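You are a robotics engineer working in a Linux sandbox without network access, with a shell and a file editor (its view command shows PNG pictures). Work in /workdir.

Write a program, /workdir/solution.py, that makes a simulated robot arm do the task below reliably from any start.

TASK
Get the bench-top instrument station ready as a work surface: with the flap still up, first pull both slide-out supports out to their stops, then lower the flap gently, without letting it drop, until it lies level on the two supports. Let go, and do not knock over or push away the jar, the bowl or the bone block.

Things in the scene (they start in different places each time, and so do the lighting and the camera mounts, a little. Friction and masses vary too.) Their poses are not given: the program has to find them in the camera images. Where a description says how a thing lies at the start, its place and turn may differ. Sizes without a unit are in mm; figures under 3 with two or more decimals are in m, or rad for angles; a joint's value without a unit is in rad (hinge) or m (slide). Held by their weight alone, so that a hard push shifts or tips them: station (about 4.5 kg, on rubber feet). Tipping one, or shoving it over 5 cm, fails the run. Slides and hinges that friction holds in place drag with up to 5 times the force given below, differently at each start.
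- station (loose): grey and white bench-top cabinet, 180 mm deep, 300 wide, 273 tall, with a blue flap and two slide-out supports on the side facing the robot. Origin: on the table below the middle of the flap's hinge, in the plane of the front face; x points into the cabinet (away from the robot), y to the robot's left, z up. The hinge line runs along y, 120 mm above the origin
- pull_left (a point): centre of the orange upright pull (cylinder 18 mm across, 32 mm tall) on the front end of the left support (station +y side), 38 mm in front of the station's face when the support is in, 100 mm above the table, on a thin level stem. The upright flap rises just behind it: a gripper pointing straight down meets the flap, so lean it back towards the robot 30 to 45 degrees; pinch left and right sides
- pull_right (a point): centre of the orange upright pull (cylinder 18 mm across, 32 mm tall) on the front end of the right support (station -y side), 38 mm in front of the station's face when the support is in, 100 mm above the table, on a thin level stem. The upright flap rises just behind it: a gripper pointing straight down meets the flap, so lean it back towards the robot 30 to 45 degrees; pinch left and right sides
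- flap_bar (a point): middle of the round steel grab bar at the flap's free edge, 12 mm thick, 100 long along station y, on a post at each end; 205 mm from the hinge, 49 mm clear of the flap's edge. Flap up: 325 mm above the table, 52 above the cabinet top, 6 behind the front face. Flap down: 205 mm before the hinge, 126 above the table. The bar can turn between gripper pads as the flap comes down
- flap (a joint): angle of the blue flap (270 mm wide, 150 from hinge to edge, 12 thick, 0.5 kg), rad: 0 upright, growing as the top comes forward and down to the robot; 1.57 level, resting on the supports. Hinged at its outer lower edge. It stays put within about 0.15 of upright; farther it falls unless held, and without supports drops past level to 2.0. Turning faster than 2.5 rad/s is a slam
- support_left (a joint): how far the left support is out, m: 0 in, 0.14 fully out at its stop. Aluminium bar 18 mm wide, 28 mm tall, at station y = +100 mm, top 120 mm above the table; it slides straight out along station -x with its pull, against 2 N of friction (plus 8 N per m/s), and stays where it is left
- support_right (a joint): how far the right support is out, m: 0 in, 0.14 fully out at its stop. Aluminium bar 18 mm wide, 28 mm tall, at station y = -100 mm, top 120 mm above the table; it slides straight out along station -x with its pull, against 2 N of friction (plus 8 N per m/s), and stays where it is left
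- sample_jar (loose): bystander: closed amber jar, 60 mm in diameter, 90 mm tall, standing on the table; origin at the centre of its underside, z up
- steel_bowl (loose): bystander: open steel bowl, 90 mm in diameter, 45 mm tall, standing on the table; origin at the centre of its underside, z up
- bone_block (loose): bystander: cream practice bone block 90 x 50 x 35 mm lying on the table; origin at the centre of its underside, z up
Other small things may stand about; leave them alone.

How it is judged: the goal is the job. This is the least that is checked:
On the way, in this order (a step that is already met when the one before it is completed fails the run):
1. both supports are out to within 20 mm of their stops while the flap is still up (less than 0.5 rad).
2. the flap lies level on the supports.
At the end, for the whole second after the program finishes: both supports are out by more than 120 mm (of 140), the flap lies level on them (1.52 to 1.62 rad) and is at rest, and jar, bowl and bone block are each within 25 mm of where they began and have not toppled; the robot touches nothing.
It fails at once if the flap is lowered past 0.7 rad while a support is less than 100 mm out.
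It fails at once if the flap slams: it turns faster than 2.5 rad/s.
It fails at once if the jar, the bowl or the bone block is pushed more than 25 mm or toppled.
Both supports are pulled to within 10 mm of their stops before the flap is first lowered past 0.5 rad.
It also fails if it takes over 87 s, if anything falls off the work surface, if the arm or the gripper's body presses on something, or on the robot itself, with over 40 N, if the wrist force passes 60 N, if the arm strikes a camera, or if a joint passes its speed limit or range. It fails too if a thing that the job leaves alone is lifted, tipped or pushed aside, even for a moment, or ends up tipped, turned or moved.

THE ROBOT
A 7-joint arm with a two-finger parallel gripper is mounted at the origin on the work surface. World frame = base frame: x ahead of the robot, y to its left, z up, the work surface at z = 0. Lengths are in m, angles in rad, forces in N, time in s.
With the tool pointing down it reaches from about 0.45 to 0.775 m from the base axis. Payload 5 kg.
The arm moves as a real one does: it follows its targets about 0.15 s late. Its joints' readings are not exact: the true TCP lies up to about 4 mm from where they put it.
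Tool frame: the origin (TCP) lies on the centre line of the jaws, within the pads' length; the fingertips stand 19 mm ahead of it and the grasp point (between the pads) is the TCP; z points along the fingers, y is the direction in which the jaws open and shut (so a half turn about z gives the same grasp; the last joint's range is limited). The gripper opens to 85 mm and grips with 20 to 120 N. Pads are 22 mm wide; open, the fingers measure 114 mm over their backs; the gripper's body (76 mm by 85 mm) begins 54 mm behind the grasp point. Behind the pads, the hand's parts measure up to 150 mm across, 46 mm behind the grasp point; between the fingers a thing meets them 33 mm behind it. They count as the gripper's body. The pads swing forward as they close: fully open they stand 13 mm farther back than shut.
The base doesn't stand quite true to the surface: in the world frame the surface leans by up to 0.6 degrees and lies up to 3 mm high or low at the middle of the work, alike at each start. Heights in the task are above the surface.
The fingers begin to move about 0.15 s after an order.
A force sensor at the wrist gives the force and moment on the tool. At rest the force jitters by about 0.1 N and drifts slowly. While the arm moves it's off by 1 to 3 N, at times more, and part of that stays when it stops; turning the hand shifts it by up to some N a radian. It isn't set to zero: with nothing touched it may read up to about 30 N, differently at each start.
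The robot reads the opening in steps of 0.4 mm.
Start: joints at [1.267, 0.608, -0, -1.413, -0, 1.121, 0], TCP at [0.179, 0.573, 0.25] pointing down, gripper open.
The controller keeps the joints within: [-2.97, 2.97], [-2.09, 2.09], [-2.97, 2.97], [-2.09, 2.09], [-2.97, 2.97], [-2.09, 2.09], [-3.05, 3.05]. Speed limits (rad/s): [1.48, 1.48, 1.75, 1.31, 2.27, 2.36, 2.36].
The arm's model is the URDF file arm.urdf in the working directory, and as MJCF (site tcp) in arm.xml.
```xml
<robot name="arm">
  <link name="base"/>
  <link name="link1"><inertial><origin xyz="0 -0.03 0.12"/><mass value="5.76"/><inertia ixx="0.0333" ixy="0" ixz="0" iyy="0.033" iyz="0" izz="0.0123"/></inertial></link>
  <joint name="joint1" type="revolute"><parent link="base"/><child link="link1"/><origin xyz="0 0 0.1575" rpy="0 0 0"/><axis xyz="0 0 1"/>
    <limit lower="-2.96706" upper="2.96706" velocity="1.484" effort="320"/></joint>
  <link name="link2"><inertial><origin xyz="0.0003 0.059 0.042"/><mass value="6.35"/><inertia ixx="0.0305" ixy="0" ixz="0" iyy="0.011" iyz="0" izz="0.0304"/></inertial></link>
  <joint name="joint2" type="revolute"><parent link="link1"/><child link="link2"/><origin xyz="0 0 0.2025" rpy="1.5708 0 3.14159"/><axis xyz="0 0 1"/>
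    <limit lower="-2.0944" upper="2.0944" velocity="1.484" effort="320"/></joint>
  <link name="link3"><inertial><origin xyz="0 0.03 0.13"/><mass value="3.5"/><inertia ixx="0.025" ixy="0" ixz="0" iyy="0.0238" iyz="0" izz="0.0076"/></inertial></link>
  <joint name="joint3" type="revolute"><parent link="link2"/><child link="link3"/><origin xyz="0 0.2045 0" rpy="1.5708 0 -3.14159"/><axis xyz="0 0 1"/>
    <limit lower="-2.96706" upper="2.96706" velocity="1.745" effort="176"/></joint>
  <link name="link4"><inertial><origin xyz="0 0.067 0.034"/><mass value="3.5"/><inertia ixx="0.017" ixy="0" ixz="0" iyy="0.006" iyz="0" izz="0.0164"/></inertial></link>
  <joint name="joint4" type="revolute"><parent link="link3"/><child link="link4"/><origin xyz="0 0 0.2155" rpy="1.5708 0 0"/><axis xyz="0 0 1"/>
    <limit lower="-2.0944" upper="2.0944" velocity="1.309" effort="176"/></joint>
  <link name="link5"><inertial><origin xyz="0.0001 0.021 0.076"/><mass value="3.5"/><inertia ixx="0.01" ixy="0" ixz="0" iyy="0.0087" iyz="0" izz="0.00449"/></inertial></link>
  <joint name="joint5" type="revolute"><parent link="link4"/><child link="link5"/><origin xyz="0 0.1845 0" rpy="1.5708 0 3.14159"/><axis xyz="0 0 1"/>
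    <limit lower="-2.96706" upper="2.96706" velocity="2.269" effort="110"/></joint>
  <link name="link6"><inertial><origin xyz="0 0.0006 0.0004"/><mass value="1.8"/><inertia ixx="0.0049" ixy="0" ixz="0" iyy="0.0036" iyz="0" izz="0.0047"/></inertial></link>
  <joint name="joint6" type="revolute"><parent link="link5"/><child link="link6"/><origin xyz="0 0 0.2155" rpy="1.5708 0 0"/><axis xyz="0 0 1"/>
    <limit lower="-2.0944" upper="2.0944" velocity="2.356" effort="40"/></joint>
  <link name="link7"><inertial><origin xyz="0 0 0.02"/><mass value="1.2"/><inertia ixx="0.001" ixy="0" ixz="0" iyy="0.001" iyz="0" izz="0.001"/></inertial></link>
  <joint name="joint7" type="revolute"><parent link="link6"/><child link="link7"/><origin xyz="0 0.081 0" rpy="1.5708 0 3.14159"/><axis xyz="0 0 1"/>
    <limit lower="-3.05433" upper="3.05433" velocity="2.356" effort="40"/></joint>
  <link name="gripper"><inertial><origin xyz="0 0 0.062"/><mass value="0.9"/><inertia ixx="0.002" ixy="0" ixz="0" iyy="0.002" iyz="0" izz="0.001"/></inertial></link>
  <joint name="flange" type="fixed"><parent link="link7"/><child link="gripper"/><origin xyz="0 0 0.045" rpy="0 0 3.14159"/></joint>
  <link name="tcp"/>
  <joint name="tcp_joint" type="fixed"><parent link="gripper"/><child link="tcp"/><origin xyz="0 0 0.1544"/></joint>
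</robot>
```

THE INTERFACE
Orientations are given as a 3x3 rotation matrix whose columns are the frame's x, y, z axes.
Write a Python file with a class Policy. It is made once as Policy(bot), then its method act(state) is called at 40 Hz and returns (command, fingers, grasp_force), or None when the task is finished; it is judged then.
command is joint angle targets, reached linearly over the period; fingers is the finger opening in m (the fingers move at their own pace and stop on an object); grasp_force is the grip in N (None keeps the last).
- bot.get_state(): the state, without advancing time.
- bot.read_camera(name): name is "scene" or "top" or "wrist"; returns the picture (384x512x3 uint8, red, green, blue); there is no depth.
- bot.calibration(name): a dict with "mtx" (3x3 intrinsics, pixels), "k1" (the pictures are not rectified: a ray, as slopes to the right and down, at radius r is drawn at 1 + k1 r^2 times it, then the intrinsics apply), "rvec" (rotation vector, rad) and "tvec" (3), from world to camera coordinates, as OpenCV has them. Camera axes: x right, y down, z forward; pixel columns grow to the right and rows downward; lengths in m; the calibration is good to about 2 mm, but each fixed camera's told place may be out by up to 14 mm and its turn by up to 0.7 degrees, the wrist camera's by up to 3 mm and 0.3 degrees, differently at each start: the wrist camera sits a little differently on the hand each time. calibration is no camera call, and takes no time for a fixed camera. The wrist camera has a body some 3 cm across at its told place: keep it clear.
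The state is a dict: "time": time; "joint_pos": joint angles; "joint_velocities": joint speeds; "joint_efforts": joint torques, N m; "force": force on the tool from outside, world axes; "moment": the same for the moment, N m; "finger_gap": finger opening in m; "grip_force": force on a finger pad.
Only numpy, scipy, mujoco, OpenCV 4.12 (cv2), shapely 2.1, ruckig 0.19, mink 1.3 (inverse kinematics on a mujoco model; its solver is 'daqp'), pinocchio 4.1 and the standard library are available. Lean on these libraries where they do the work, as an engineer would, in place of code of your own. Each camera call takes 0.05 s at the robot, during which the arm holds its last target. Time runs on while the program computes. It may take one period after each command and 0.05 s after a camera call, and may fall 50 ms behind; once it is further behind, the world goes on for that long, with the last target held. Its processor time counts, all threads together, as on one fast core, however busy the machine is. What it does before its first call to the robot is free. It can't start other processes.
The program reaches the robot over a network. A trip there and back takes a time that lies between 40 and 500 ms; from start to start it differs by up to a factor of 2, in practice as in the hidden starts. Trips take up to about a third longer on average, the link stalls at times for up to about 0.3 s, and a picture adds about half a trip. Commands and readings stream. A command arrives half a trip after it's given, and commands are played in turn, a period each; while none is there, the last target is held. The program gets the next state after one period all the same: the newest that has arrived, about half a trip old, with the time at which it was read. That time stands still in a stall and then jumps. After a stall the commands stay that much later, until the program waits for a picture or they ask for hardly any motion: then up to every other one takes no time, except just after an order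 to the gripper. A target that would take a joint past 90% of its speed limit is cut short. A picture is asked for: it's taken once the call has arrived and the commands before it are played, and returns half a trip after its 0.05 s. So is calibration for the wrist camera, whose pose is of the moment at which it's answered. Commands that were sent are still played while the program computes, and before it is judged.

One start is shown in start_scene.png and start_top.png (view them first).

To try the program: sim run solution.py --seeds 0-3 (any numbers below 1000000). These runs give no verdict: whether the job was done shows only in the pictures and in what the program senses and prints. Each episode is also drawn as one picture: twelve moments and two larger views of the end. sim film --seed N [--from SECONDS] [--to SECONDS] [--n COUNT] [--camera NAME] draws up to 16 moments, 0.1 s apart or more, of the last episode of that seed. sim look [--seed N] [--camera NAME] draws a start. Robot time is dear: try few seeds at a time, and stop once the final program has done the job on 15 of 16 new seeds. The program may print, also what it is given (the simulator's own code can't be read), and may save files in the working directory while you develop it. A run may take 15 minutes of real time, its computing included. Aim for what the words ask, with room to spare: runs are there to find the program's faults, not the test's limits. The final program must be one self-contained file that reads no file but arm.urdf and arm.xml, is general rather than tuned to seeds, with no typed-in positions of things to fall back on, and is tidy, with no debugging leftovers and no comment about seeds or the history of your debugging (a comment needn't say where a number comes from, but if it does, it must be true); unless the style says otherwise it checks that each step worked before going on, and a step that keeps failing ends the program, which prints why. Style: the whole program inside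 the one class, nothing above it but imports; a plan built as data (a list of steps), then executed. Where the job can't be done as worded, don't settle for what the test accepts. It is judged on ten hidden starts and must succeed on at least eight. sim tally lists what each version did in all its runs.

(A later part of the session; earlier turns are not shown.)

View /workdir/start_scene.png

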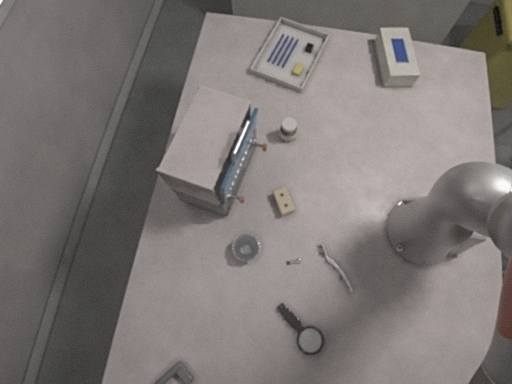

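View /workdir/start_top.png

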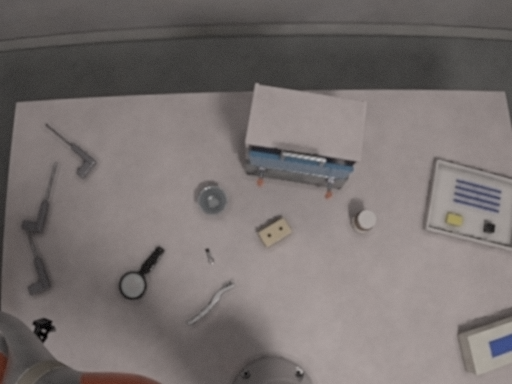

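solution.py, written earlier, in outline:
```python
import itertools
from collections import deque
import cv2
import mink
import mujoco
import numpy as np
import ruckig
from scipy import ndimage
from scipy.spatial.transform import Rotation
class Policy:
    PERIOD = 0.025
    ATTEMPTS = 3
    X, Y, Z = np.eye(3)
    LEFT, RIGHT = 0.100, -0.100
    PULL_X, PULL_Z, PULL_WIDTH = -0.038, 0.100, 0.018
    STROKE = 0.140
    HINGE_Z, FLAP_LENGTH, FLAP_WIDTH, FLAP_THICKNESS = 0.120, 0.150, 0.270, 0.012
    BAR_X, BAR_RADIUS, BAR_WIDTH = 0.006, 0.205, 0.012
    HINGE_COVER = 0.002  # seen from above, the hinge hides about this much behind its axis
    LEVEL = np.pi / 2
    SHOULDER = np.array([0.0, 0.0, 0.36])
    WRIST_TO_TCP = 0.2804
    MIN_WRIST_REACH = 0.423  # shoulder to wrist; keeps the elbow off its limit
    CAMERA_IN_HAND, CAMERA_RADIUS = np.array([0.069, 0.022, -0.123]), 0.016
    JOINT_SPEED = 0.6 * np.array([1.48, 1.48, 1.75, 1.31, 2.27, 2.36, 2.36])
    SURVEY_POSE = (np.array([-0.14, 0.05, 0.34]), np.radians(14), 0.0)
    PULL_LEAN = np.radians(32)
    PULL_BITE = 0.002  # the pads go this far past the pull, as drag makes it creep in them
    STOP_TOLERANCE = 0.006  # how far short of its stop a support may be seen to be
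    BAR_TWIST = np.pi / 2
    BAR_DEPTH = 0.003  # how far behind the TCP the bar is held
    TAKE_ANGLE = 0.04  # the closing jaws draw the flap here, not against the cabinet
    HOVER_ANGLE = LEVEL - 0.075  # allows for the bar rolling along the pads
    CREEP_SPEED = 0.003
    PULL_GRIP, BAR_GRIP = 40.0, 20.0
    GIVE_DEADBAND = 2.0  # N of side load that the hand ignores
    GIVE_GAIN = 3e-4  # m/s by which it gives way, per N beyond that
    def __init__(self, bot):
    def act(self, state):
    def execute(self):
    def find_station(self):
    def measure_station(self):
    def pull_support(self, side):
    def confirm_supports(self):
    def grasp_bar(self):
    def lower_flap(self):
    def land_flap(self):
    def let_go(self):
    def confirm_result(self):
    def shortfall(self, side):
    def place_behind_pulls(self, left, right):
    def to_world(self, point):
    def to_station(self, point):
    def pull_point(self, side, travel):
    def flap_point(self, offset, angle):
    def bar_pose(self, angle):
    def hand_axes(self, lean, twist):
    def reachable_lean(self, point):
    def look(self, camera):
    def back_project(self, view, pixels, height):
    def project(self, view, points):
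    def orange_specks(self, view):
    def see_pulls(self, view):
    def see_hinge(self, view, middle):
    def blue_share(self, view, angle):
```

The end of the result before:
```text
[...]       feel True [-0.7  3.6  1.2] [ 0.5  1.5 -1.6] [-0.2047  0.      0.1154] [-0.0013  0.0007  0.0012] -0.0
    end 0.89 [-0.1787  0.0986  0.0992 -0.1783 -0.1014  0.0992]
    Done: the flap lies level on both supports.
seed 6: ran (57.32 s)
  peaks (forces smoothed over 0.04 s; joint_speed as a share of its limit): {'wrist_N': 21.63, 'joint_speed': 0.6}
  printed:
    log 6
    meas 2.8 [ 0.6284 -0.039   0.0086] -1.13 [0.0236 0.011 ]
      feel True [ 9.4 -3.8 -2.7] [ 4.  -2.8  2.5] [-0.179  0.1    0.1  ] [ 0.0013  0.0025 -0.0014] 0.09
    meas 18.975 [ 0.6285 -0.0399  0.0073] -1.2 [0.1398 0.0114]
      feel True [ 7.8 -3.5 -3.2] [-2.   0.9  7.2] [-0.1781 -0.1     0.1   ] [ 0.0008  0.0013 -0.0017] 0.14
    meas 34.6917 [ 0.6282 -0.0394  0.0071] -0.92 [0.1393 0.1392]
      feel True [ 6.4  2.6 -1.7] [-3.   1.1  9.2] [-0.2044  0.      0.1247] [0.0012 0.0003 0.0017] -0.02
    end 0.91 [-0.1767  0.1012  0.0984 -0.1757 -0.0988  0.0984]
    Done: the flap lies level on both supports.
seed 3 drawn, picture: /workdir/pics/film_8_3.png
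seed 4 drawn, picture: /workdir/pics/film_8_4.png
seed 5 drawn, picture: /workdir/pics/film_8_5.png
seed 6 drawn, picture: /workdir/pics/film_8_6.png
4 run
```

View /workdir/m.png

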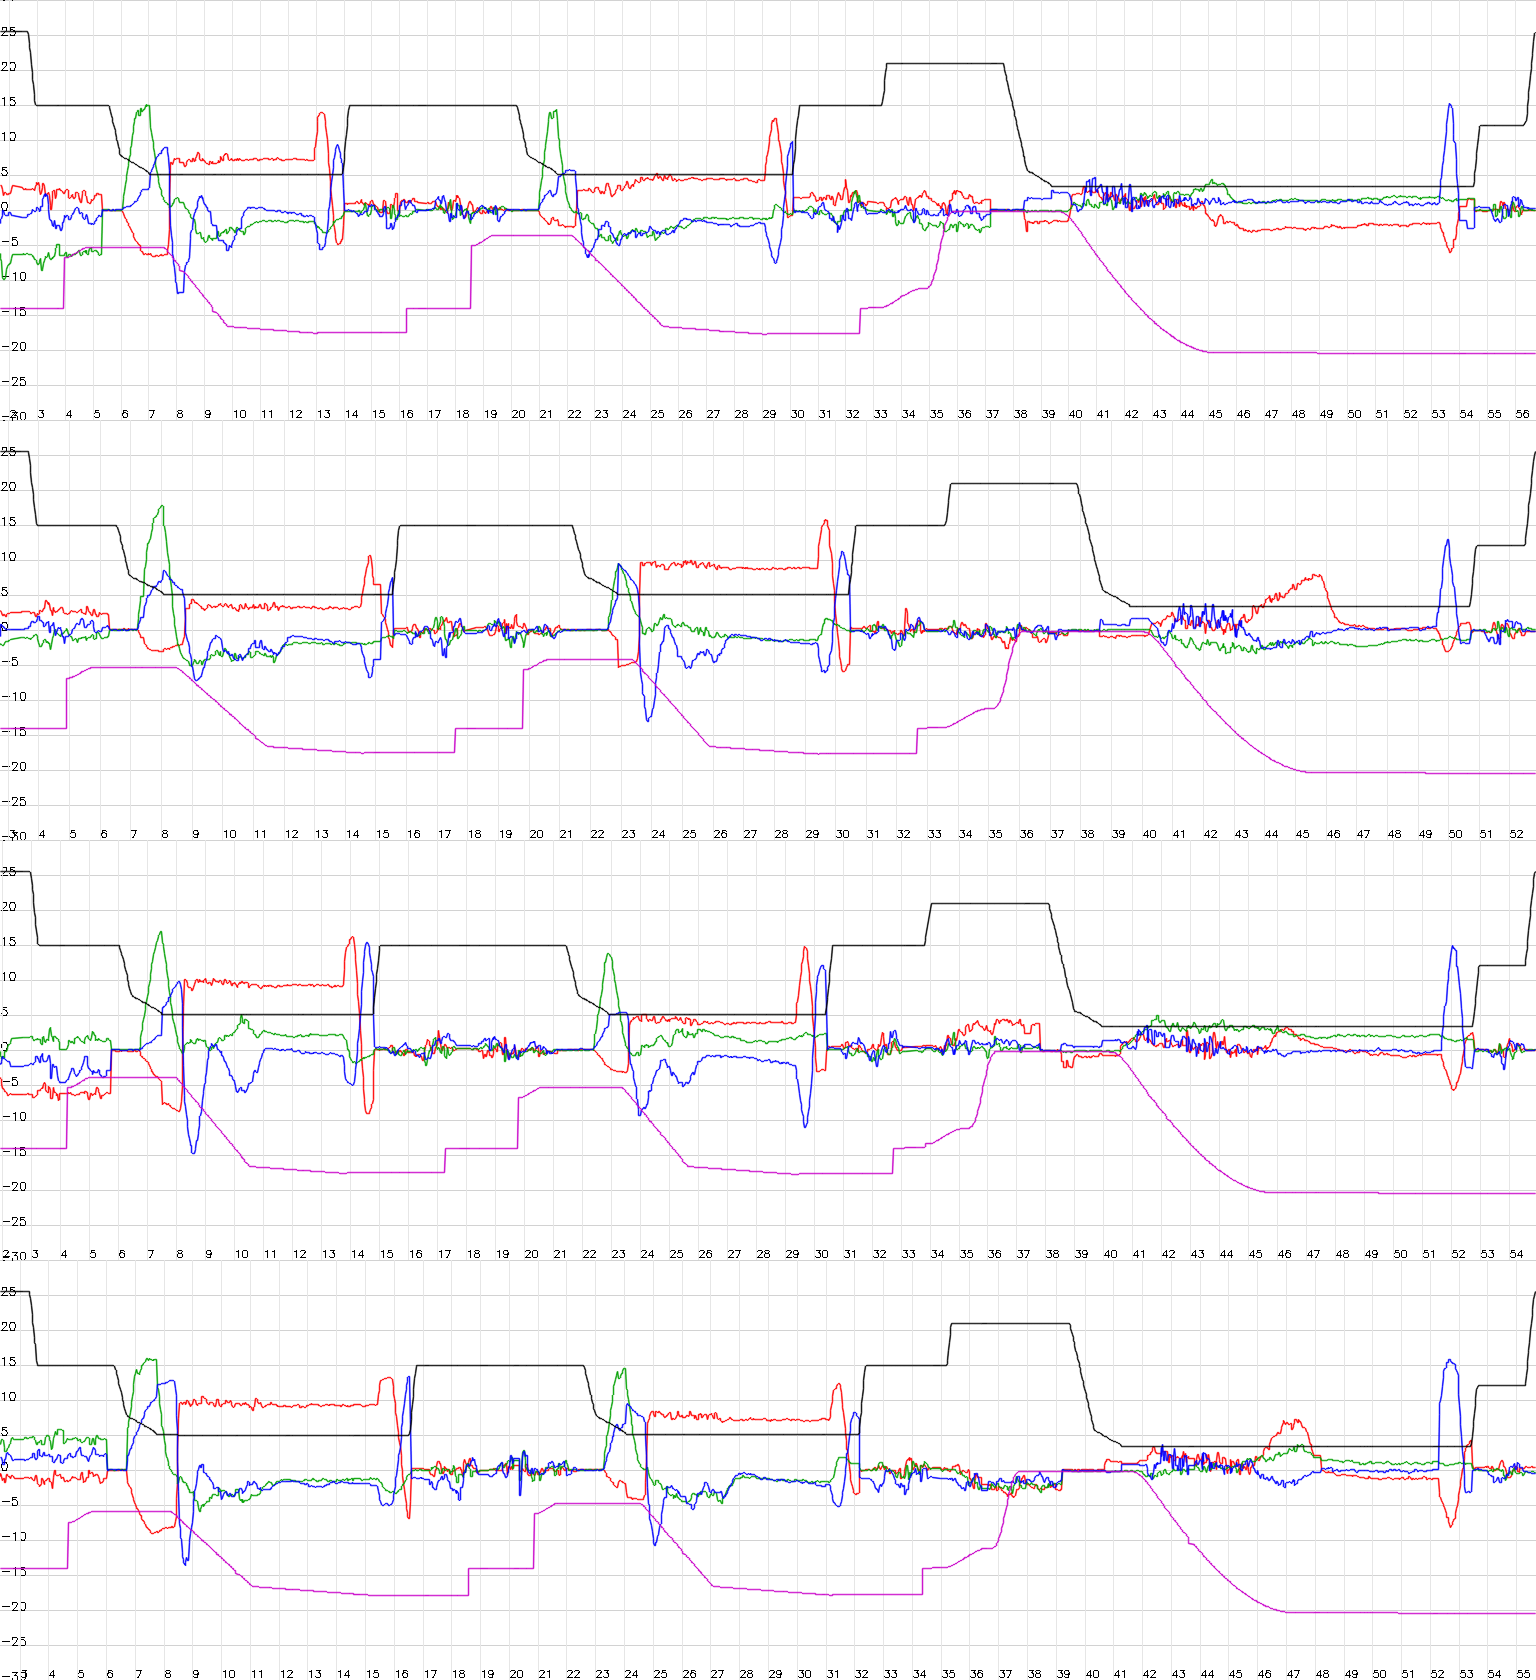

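```bash
cd /workdir; cat > t5.py <<'E'
import pickle,numpy as np,cv2,sys
from solution import Policy
class B:
    def read_camera(s,n):return v[1]
    def calibration(s,n):return v[2]
P=Policy(B());rows=[]
for k in sys.argv[1:]:
    L,V=pickle.load(open(f'd/r{k}.pkl','rb'));r=[]
    v=V[0];w=P.look('top');sp=P.orange_specks(w);P.origin,P.axes=V[1][4:]
    print(k,round(P.blue_share(w,0),2),[(tuple(P.to_station(p)[:2].round(2).tolist()),round(float(a),3)) for p,a in sp[:6]],len(sp))
    for v in(V[1],V[3]):
        w=P.look('wrist');r.append(v[1][...,::-1])
        o=w['orange'];b=w['blue'];r.append(np.dstack([(b>max(.05,.5*np.percentile(b,97)))*255,(o>.08)*255,(o>.045)*255]).astype(np.uint8))
    rows.append(cv2.resize(np.hstack(r),(1536,288),interpolation=cv2.INTER_AREA))
cv2.imwrite('m.png',np.vstack(rows))
E
python t5.py 2 3 4 5 6
```

View /workdir/m.png

```text
2 0.61 [((-0.04, -0.1), 0.105), ((-0.04, 0.1), 0.099), ((-0.73, 0.72), 0.07), ((-0.75, 0.66), 0.051), ((0.06, -0.46), 0.029)] 5
3 0.84 [((-0.04, -0.1), 0.114), ((-0.04, 0.1), 0.108), ((-0.49, 0.72), 0.075), ((-0.52, 0.68), 0.039), ((-0.1, -0.62), 0.031)] 5
4 0.76 [((-0.42, 0.95), 0.186), ((-0.51, 0.47), 0.107), ((-0.04, -0.1), 0.107), ((-0.04, 0.1), 0.103), ((-0.36, 0.94), 0.094), ((-0.47, 0.7), 0.047)] 9
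5 0.94 [((-0.04, 0.1), 0.106), ((-0.04, -0.1), 0.103), ((0.75, -0.39), 0.102), ((0.8, -0.59), 0.096), ((-0.68, 0.17), 0.079), ((-0.7, 0.41), 0.053)] 7
6 0.6 [((-0.04, 0.1), 0.089), ((-0.04, -0.1), 0.082), ((-0.53, 0.59), 0.063)] 3
```

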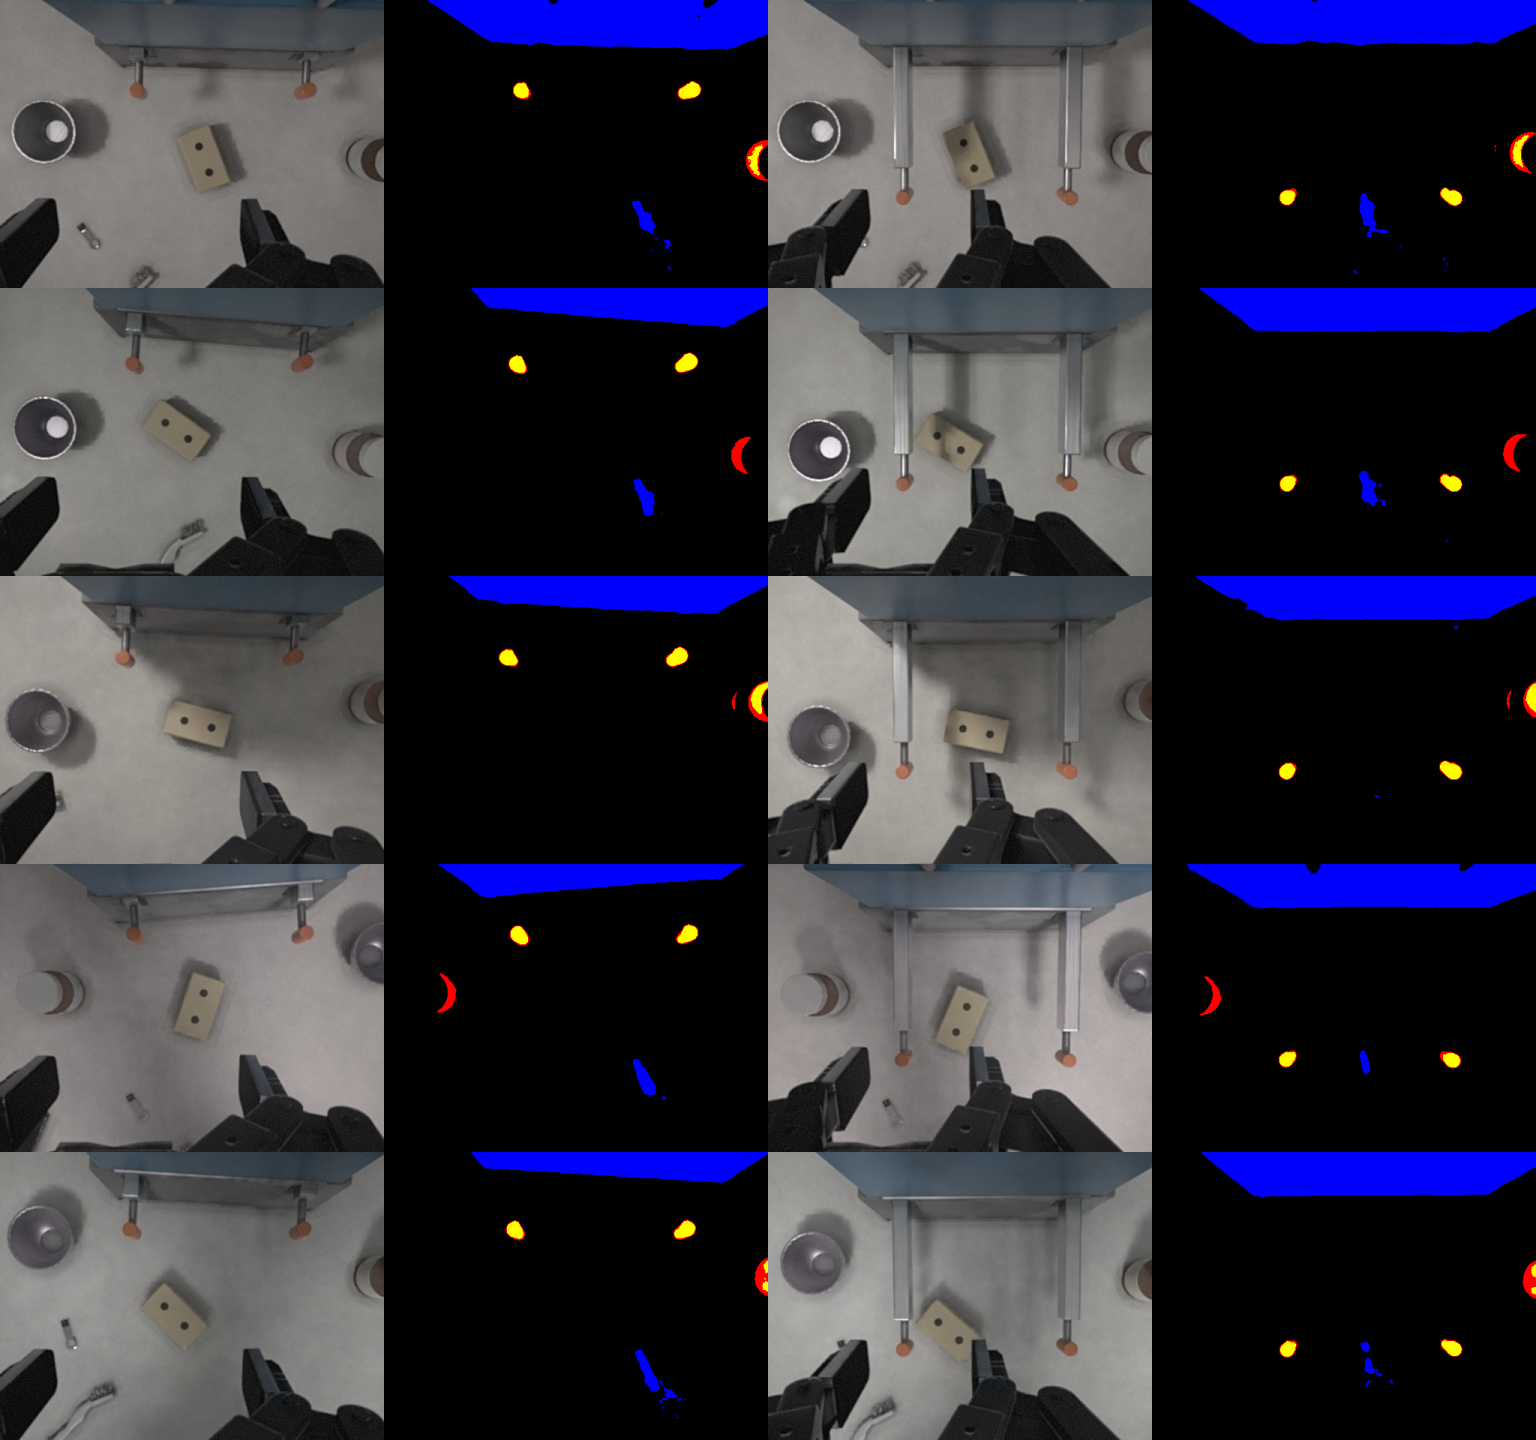

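```bash
cd /workdir; cat > t6.py <<'E'
import pickle,numpy as np,cv2,sys
from solution import Policy
class B:
    def read_camera(s,n):return v[1]
    def calibration(s,n):return v[2]
P=Policy(B());rows=[]
for k in sys.argv[1:]:
    L,V=pickle.load(open(f'd/r{k}.pkl','rb'))
    v=V[1] if k=='0' else V[2];P.origin,P.axes=V[3][4:];w=P.look('wrist');im=cv2.resize(v[1][:70,:,::-1],None,fx=3,fy=3)
    if k=='0':P.origin=np.array([.6539,.1658,.0053])
    for a in(0,.05,.1,.15):
        p=P.project(w,P.flap_point([[0,.01,.15],[0,-.01,.15]],a))*3
        cv2.line(im,tuple(map(int,p[0])),tuple(map(int,p[1])),(0,255,255));cv2.putText(im,str(a),tuple(map(int,p[1])),0,.5,(0,255,255))
    rows.append(im)
cv2.imwrite('m.png',np.vstack(rows))
E
python t6.py 0 2 3 4 5 6; cat solution.py
```

View /workdir/m.png

```text
import itertools
from collections import deque

import cv2
import mink
import mujoco
import numpy as np
import ruckig
from scipy import ndimage
from scipy.spatial.transform import Rotation


class Policy:
    """Pulls out the station's two supports, then lowers its flap onto them.

    The plan is a list of steps. A step is a generator that yields once per control
    period and returns None if it worked, or else the reason why it did not.
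    A hand pose is (point in the station's frame, lean back from the vertical, twist).
    """

    PERIOD = 0.025
    ATTEMPTS = 3
    X, Y, Z = np.eye(3)

    # The station, in its own frame.
    LEFT, RIGHT = 0.100, -0.100
    PULL_X, PULL_Z, PULL_WIDTH = -0.038, 0.100, 0.018
    STROKE = 0.140
    HINGE_Z, FLAP_LENGTH, FLAP_WIDTH, FLAP_THICKNESS = 0.120, 0.150, 0.270, 0.012
    BAR_X, BAR_RADIUS, BAR_WIDTH = 0.006, 0.205, 0.012
    HINGE_COVER = 0.002  # seen from above, the hinge hides about this much behind its axis
    LEVEL = np.pi / 2

    # The arm.
    SHOULDER = np.array([0.0, 0.0, 0.36])
    WRIST_TO_TCP = 0.2804
    MIN_WRIST_REACH = 0.423  # shoulder to wrist; keeps the elbow off its limit
    CAMERA_IN_HAND, CAMERA_RADIUS = np.array([0.069, 0.022, -0.123]), 0.016
    JOINT_SPEED = 0.6 * np.array([1.48, 1.48, 1.75, 1.31, 2.27, 2.36, 2.36])

    # Handling.
    SURVEY_POSE = (np.array([-0.14, 0.05, 0.34]), np.radians(14), 0.0)
    PULL_LEAN = np.radians(32)
    PULL_BITE = 0.002  # the pads go this far past the pull, as drag makes it creep in them
    STOP_TOLERANCE = 0.006  # how far short of its stop a support may be seen to be
    BAR_TWIST = np.pi / 2
    BAR_DEPTH = 0.003  # how far behind the TCP the bar is held
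    TAKE_ANGLE = 0.04  # the closing jaws draw the flap here, not against the cabinet
    HOVER_ANGLE = LEVEL - 0.075  # allows for the bar rolling along the pads
    CREEP_SPEED = 0.003
    PULL_GRIP, BAR_GRIP = 40.0, 20.0
    GIVE_DEADBAND = 2.0  # N of side load that the hand ignores
    GIVE_GAIN = 3e-4  # m/s by which it gives way, per N beyond that

    def __init__(self, bot):
        self.bot = bot
        model = mujoco.MjModel.from_xml_path("arm.xml")
        self.arm = mink.Configuration(model)
        self.tcp_task = mink.FrameTask("tcp", "site", 1.0, 0.3)
        # With joint 5 held near zero the wrist can pass through straight without flipping.
        self.posture_task = mink.PostureTask(model, 1e-3 * np.array([0, 0, 1, 0, 5, 0, 0]))
        self.posture_task.set_target(np.zeros(7))

        self.state = None
        self.forces = deque(maxlen=40)
        self.force_zero = np.zeros(3)
        self.command = None
        self.opening, self.grip = 0.085, self.BAR_GRIP
        self.pose = None
        self.origin, self.axes = None, None
        self.travel = {self.LEFT: 0.0, self.RIGHT: 0.0}
        self.give = np.zeros(3)
        self.bar_lean = 0.0

        self.plan = [
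            ("find the station", self.find_station, ()),
            ("measure the station", self.measure_station, ()),
            ("pull out the left support", self.pull_support, (self.LEFT,)),
            ("pull out the right support", self.pull_support, (self.RIGHT,)),
            ("confirm both supports", self.confirm_supports, ()),
            ("grasp the flap's bar", self.grasp_bar, ()),
            ("lower the flap", self.lower_flap, ()),
            ("land the flap", self.land_flap, ()),
            ("let go", self.let_go, ()),
            ("confirm the result", self.confirm_result, ()),
        ]
        self.run = self.execute()

    def act(self, state):
        self.state = state
        self.forces.append(np.array(state["force"]))
        if self.command is None:
            self.command = np.array(state["joint_pos"])
        try:
            next(self.run)
        except StopIteration:
            return None
        return self.command, self.opening, self.grip

    def execute(self):
        for name, step, args in self.plan:
            for _ in range(self.ATTEMPTS):
                problem = yield from step(*args)
                if problem is None:
                    break
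                print(f"Could not {name}: {problem}.")
            else:
                print(f"Stopped: unable to {name}.")
                return
        print("Done: the flap lies level on both supports.")

    # ---------------------------------------------------------------- steps

    def find_station(self):
        """Rough fix from a fixed camera: two orange specks with the blue flap behind them."""
        yield
        for camera in ("top", "scene"):
            view = self.look(camera)
            found = []
            for (left, a), (right, b) in itertools.permutations(self.orange_specks(view), 2):
                if abs(np.linalg.norm(left - right) - (self.LEFT - self.RIGHT)) < 0.015:
                    self.place_behind_pulls(left, right)
                    if self.axes[:, 0] @ self.origin > 0 and self.blue_share(view, 0.0) > 0.3:
                        found.append((min(a, b), left, right))
            if found:
                self.place_behind_pulls(*max(found, key=lambda pair: pair[0])[1:])
                return None
        return "no pair of orange pulls in front of a blue flap is in sight"

    def measure_station(self):
        """Fine fix from the wrist camera: the station's frame and each support's travel."""
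        yield from self.swing(*self.SURVEY_POSE)
        yield from self.settle()
        view = self.look("wrist")
        pulls = self.see_pulls(view)
        if pulls is None:
            return "the wrist camera does not see both pulls"
        middle = pulls.mean(axis=0)
        hinge = self.see_hinge(view, middle + (self.HINGE_Z - self.PULL_Z) * self.Z)
        if hinge is None:
            return "the wrist camera does not see the flap's lower edge"
        on_hinge, along = hinge
        self.axes = np.column_stack([np.cross(along, self.Z), along, self.Z])
        self.origin = on_hinge + along * (along @ (middle - on_hinge)) - self.HINGE_Z * self.Z
        self.travel = dict(zip(self.travel, self.PULL_X - self.to_station(pulls)[:, 0]))
        return None

    def pull_support(self, side):
        """Pinches a pull, draws it out until the stop is felt, and measures the result."""
        start = self.pull_point(side, self.travel[side] - self.PULL_BITE)
        above = start + [-0.015, 0.0, 0.06]
        lean = self.reachable_lean(start)
        camera = self.to_station(self.to_world(start) + self.hand_axes(lean, 0.0) @ self.CAMERA_IN_HAND)
        if camera[0] > -self.CAMERA_RADIUS:
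            return "the station is too near for the hand to lean clear of the flap"
        self.opening = 0.05
        yield from self.swing(above, self.reachable_lean(above), 0.0)
        yield from self.move(start, lean, 0.0, speed=0.1)
        if (yield from self.grasp(self.PULL_WIDTH, self.PULL_GRIP, self.Y)):
            # The hand pivots on the pull as far as the elbow needs to reach the stop.
            limit = self.pull_point(side, self.STROKE + 0.008)
            near = self.pull_point(side, max(self.STROKE - 0.011, self.travel[side]))
            speed = min(0.05, start[0] - near[0])  # a second or more, to gauge the drag
            soft = (self.Y, self.Z)
            yield from self.move(near, self.reachable_lean(limit), 0.0, speed=speed, soft=soft)
            yield from self.feel(limit, threshold=2.0, soft=soft)
            self.travel[side] = self.STROKE
        if not (yield from self.release(0.05)):
            return "the jaws did not open"
        yield from self.rise(0.05)
        return (yield from self.measure_station()) or self.shortfall(side)

    def confirm_supports(self):
        """Pulls again on a support that the latest measurement shows short of its stop."""
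        for side in (self.LEFT, self.RIGHT):
            if self.shortfall(side) and (problem := (yield from self.pull_support(side))):
                return problem
        return self.shortfall(self.LEFT) or self.shortfall(self.RIGHT)

    def grasp_bar(self):
        self.bar_lean = min(0.0, self.reachable_lean(self.bar_pose(self.LEVEL)[0] - 0.01 * self.X))
        bar, *turn = self.bar_pose(self.TAKE_ANGLE)
        self.opening = 0.07
        yield from self.move(bar + [-0.11, 0.0, 0.055], *turn)
        yield from self.move(bar + [0.0, 0.0, 0.055], *turn)
        yield from self.move(bar, *turn, speed=0.1)
        if (yield from self.grasp(self.BAR_WIDTH, self.BAR_GRIP, self.X)):
            return None
        yield from self.release(0.07)
        yield from self.rise(0.055)
        return "the jaws did not close on the bar"

    def lower_flap(self):
        """Carries the bar round the hinge without turning the hand; the bar turns in the pads."""
        if self.holds(self.BAR_WIDTH):
            for (angle,) in self.profile([self.TAKE_ANGLE], [self.HOVER_ANGLE], [0.28], [0.5]):
                radial = np.array([-np.sin(angle), 0.0, np.cos(angle)])
                self.steer(*self.bar_pose(angle), soft=(radial, self.Y))
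                yield
        return None if self.holds(self.BAR_WIDTH) else "the bar is no longer between the pads"

    def land_flap(self):
        soft = (self.X, self.Y)
        yield from self.move(*self.bar_pose(self.HOVER_ANGLE), speed=0.03, soft=soft)
        below_level = self.bar_pose(self.LEVEL)[0] - 0.018 * self.Z
        landed = yield from self.feel(below_level, threshold=4.0, soft=soft)
        return None if landed else "the supports were not felt under the flap"

    def let_go(self):
        if not (yield from self.release(0.04)):
            return "the jaws did not open"
        yield from self.rise(0.17)
        return None

    def confirm_result(self):
        yield from self.release(0.085)
        yield from self.settle()
        view = self.look("wrist")
        if self.blue_share(view, self.LEVEL) < 0.4:
            return "the flap is not seen lying on the supports"
        pulls = self.see_pulls(view)
        if pulls is None or self.to_station(pulls)[:, 0].max() > self.PULL_X - self.STROKE + 0.018:
            return "the supports are not both seen to be out"
        return None

    def shortfall(self, side):
        if self.travel[side] < self.STROKE - self.STOP_TOLERANCE:
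            return f"the support is only {1000 * self.travel[side]:.0f} mm out"
        return None

    # --------------------------------------------------------------- geometry

    def place_behind_pulls(self, left, right):
        """Sets the station's frame from where its pulls are with the supports in."""
        across = left - right
        self.axes = Rotation.from_euler("z", np.arctan2(-across[0], across[1])).as_matrix()
        self.origin = (left + right) / 2 - self.axes @ self.pull_point(0.0, 0.0)

    def to_world(self, point):
        return self.origin + point @ self.axes.T

    def to_station(self, point):
        return (point - self.origin) @ self.axes

    def pull_point(self, side, travel):
        return np.array([self.PULL_X - travel, side, self.PULL_Z])

    def flap_point(self, offset, angle):
        """Where a point of the flap, given from the hinge with the flap up, is at `angle`."""
        return self.HINGE_Z * self.Z + Rotation.from_euler("y", -angle).apply(offset)

    def bar_pose(self, angle):
        """The hand pose that holds the bar with the flap at `angle`."""
        bar = self.flap_point([self.BAR_X, 0.0, self.BAR_RADIUS], angle)
        return bar - self.BAR_DEPTH * self.Z, self.bar_lean, self.BAR_TWIST

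    def hand_axes(self, lean, twist):
        return self.axes @ Rotation.from_euler("YXZ", [-lean, np.pi, twist]).as_matrix()

    def reachable_lean(self, point):
        """The most lean, up to PULL_LEAN, that the elbow allows with the TCP at `point`."""
        for lean in np.linspace(self.PULL_LEAN, -0.2, 90):
            wrist = self.to_world(point) - self.WRIST_TO_TCP * self.hand_axes(lean, 0.0)[:, 2]
            if np.linalg.norm(wrist - self.SHOULDER) >= self.MIN_WRIST_REACH:
                break
        return lean

    # ----------------------------------------------------------------- vision

    def look(self, camera):
        """Takes a picture. Returns its calibration with maps of how orange and blue it is."""
        image = self.bot.read_camera(camera).astype(np.float32)
        view = dict(self.bot.calibration(camera))
        view["distortion"] = np.array([view["k1"], 0.0, 0.0, 0.0])
        view["rotation"] = Rotation.from_rotvec(view["rvec"]).as_matrix()
        view["eye"] = -view["rotation"].T @ view["tvec"]
        red, green, blue = cv2.split(cv2.GaussianBlur(image, (0, 0), 1.0))
        for name, more, less in (("orange", red, green), ("blue", blue, red)):
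            tint = (more - less) / (more + less + 20)
            view[name] = tint - np.median(tint[::4, ::4])
        return view

    def back_project(self, view, pixels, height):
        """The world points at `height` that are drawn at `pixels`."""
        pixels = np.asarray(pixels, float).reshape(-1, 1, 2)
        slopes = cv2.undistortPoints(pixels, view["mtx"], view["distortion"]).reshape(-1, 2)
        rays = np.column_stack([slopes, np.ones(len(slopes))]) @ view["rotation"]
        return view["eye"] + rays * (height - view["eye"][2]) / rays[:, 2:]

    def project(self, view, points):
        pixels, _ = cv2.projectPoints(self.to_world(points), view["rvec"], view["tvec"],
                                      view["mtx"], view["distortion"])
        return pixels.reshape(-1, 2)

    def orange_specks(self, view):
        """The strongest small orange spots, as (world point at the pulls' height, strength)."""
        window = np.ones((11, 11), np.uint8)
        spots = cv2.morphologyEx(np.maximum(view["orange"], 0), cv2.MORPH_TOPHAT, window)
        spots = cv2.GaussianBlur(spots, (0, 0), 1.0)
        peaks = np.argwhere((spots == cv2.dilate(spots, window)) & (spots > 0.025))
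        peaks = sorted(map(tuple, peaks), key=lambda peak: -spots[peak])[:16]
        return [(self.back_project(view, peak[::-1], self.PULL_Z)[0], spots[peak]) for peak in peaks]

    def see_pulls(self, view):
        """World centres of the left and right pulls, ranged by their known spacing, or None."""
        orange = view["orange"]
        mask = (orange > 0.045) & (orange > 0.45 * cv2.dilate(orange, np.ones((5, 5), np.uint8)))
        mask = cv2.morphologyEx(mask.astype(np.uint8), cv2.MORPH_CLOSE, np.ones((3, 3), np.uint8))
        _, labels, stats, centres = cv2.connectedComponentsWithStats(mask)
        height = self.origin[2] + self.PULL_Z
        points = self.back_project(view, centres, height)
        width = view["mtx"][0, 0] * self.PULL_WIDTH / (view["eye"][2] - height)
        sizes = stats[:, cv2.CC_STAT_AREA] / width ** 2
        pulls = []
        for side, travel in self.travel.items():
            offsets = np.abs(self.to_station(points) - self.pull_point(side, travel / 2))
            on_track = (offsets[:, 0] < travel / 2 + 0.05) & (offsets[:, 1] < 0.05)
            patches = np.flatnonzero(on_track & (sizes > 0.5) & (sizes < 3.0))
            if len(patches) == 0:
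                return None
            pulls.append(points[max(patches, key=lambda patch: orange[labels == patch].mean())])
        scale = (self.LEFT - self.RIGHT) / ((pulls[0] - pulls[1]) @ self.axes[:, 1])
        return view["eye"] + scale * (pulls - view["eye"]) if abs(scale - 1) < 0.05 else None

    def see_hinge(self, view, middle):
        """A point on the hinge line and its leftward direction, or None.

        The hinge is the lower edge of the blue flap. `middle` is a world point at its
        height that lies midway between the station's sides.
        """
        blue = view["blue"]
        mask = blue > max(0.05, 0.5 * np.percentile(blue[::4, ::4], 97))
        count, labels, stats, _ = cv2.connectedComponentsWithStats(mask.astype(np.uint8))
        if count < 2:
            return None
        flap = labels == 1 + np.argmax(stats[1:, cv2.CC_STAT_AREA])
        columns = np.flatnonzero(flap.any(axis=0))
        rows = len(flap) - 0.5 - np.argmax(flap[::-1, columns], axis=0)
        edge = self.back_project(view, np.column_stack([columns, rows]), middle[2])
        edge = edge[np.abs((edge - middle) @ self.axes[:, 1]) < 0.44 * self.FLAP_WIDTH]
        if len(edge) < 100:
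            return None
        dx, dy, x, y = cv2.fitLine(np.float32(1000 * edge[:, :2]), cv2.DIST_WELSCH, 0, 0.01, 0.001).ravel()
        along = np.array([dx, dy, 0.0])
        along *= np.sign(along @ self.axes[:, 1]) / np.linalg.norm(along)
        point, inward = np.array([x / 1000, y / 1000, middle[2]]), np.cross(along, self.Z)
        if np.median(np.abs((edge - point) @ inward)) > 0.002:
            return None
        return point - self.HINGE_COVER * inward, along

    def blue_share(self, view, angle):
        """How much is blue of the visible part of where the flap would be at `angle`."""
        grid = list(itertools.product([self.FLAP_THICKNESS / 2],
                                      self.FLAP_WIDTH * np.linspace(-0.45, 0.45, 15),
                                      self.FLAP_LENGTH * np.linspace(0.1, 0.9, 9)))
        columns, rows = self.project(view, self.flap_point(grid, angle)).T
        blue = ndimage.map_coordinates(view["blue"], [rows, columns], order=0, cval=np.nan)
        return np.sum(blue > 0.06) / max(np.sum(np.isfinite(blue)), 1)

    # ----------------------------------------------------------------- motion

    def solve(self, point, lean, twist, iterations):
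        """Joint angles for a hand pose, searched from the present command."""
        self.arm.update(self.command)
        self.tcp_task.set_target(mink.SE3.from_rotation_and_translation(
            mink.SO3.from_matrix(self.hand_axes(lean, twist)), self.to_world(point + self.give)))
        for _ in range(iterations):
            step = mink.solve_ik(self.arm, [self.tcp_task, self.posture_task], 1.0, "daqp", damping=1e-5)
            self.arm.integrate_inplace(step, 0.3 / max(np.abs(step).max(), 0.3))
        return self.arm.q

    def profile(self, start, goal, speed, acceleration):
        """A jerk-limited move from rest to rest, sampled once per period."""
        order, path = ruckig.InputParameter(len(start)), ruckig.Trajectory(len(start))
        order.current_position, order.target_position = list(start), list(goal)
        order.max_velocity, order.max_acceleration = list(speed), list(acceleration)
        order.max_jerk = [8 * limit for limit in acceleration]
        order.synchronization = ruckig.Synchronization.Phase
        ruckig.Ruckig(len(start)).calculate(order, path)
        for tick in range(1, int(path.duration / self.PERIOD) + 2):
            yield np.array(path.at_time(min(tick * self.PERIOD, path.duration))[0])

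    def swing(self, *pose):
        """Goes to a hand pose along a line in joint space."""
        self.give[:] = 0.0
        goal = self.solve(*pose, iterations=40)
        for self.command in self.profile(self.command, goal, self.JOINT_SPEED, [1.5] * 7):
            yield
        self.pose = pose

    def steer(self, *pose, soft=()):
        """Commands a hand pose, giving way to loads along the `soft` directions."""
        for direction in soft:
            push = self.load() @ direction
            excess = push - np.clip(push, -self.GIVE_DEADBAND, self.GIVE_DEADBAND)
            self.give += self.GIVE_GAIN * self.PERIOD * excess * direction
        self.command = self.solve(*pose, iterations=3)
        self.pose = pose

    def move(self, *goal, speed=0.25, soft=(), until=None):
        """Moves the hand in a straight line. Returns whether `until` cut the move short."""
        start = self.pose
        length = max(np.linalg.norm(goal[0] - start[0]), 0.3 * abs(goal[1] - start[1]),
                     0.18 * abs(goal[2] - start[2]), 1e-6)
        for (done,) in self.profile([0.0], [length], [speed], [0.5]):
            if until is not None and until():
                return True
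            self.steer(*(a + (b - a) * done / length for a, b in zip(start, goal)), soft=soft)
            yield
        return False

    def rise(self, height):
        yield from self.move(self.pose[0] + height * self.Z, *self.pose[1:])

    def feel(self, limit, threshold, soft):
        """Creeps towards `limit` until contact, then eases off. Returns whether it touched.

        Contact is a sudden rise in resistance by `threshold`, or a slow one by twice that.
        """
        point, *turn = self.pose
        back = (point - limit) / np.linalg.norm(point - limit)
        at_first = self.load(self.forces.maxlen) @ back

        def contact():
            lately = self.load(self.forces.maxlen) @ back
            return self.load() @ back > min(lately, at_first + threshold) + threshold

        touched = yield from self.move(limit, *turn, speed=self.CREEP_SPEED, soft=soft, until=contact)
        if touched:  # the command has run ahead of the arm
            yield from self.move(self.pose[0] + 0.0007 * back, *turn)
        yield from self.hold(0.5, (*soft, back))
        return touched

    def hold(self, duration, soft=()):
        for _ in range(round(duration / self.PERIOD)):
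            self.steer(*self.pose, soft=soft)
            yield

    def wait_for(self, condition, timeout):
        for _ in range(round(timeout / self.PERIOD)):
            yield
            if condition():
                return True
        return False

    def settle(self):
        yield from self.wait_for(lambda: np.abs(self.state["joint_pos"] - self.command).max() < 0.002
                                 and np.abs(self.state["joint_velocities"]).max() < 0.01, 1.2)

    def load(self, samples=3):
        """The force on the hand since it was last zeroed, in the station's axes."""
        return (np.median(list(self.forces)[-samples:], axis=0) - self.force_zero) @ self.axes

    # ---------------------------------------------------------------- gripper

    def grasp(self, width, grip, across):
        """Closes the jaws slowly, centring along `across`. Returns whether they hold `width`."""
        yield from self.settle()
        yield from self.hold(0.1)
        self.force_zero = np.median(list(self.forces)[-4:], axis=0)
        self.grip = grip
        while self.opening > 0.0:
            speed = 0.008 if width < self.opening < width + 0.008 else 0.06
            self.opening = max(self.opening - speed * self.PERIOD, 0.0)
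            yield from self.hold(self.PERIOD, soft=(across,))
        yield from self.hold(0.4, soft=(across,))
        return (yield from self.wait_for(lambda: self.holds(width), 1.0))

    def holds(self, width):
        return abs(self.state["finger_gap"] - width) < 0.004

    def release(self, opening):
        self.opening = opening
        return (yield from self.wait_for(lambda: self.state["finger_gap"] > opening - 0.004, 2.0))
```

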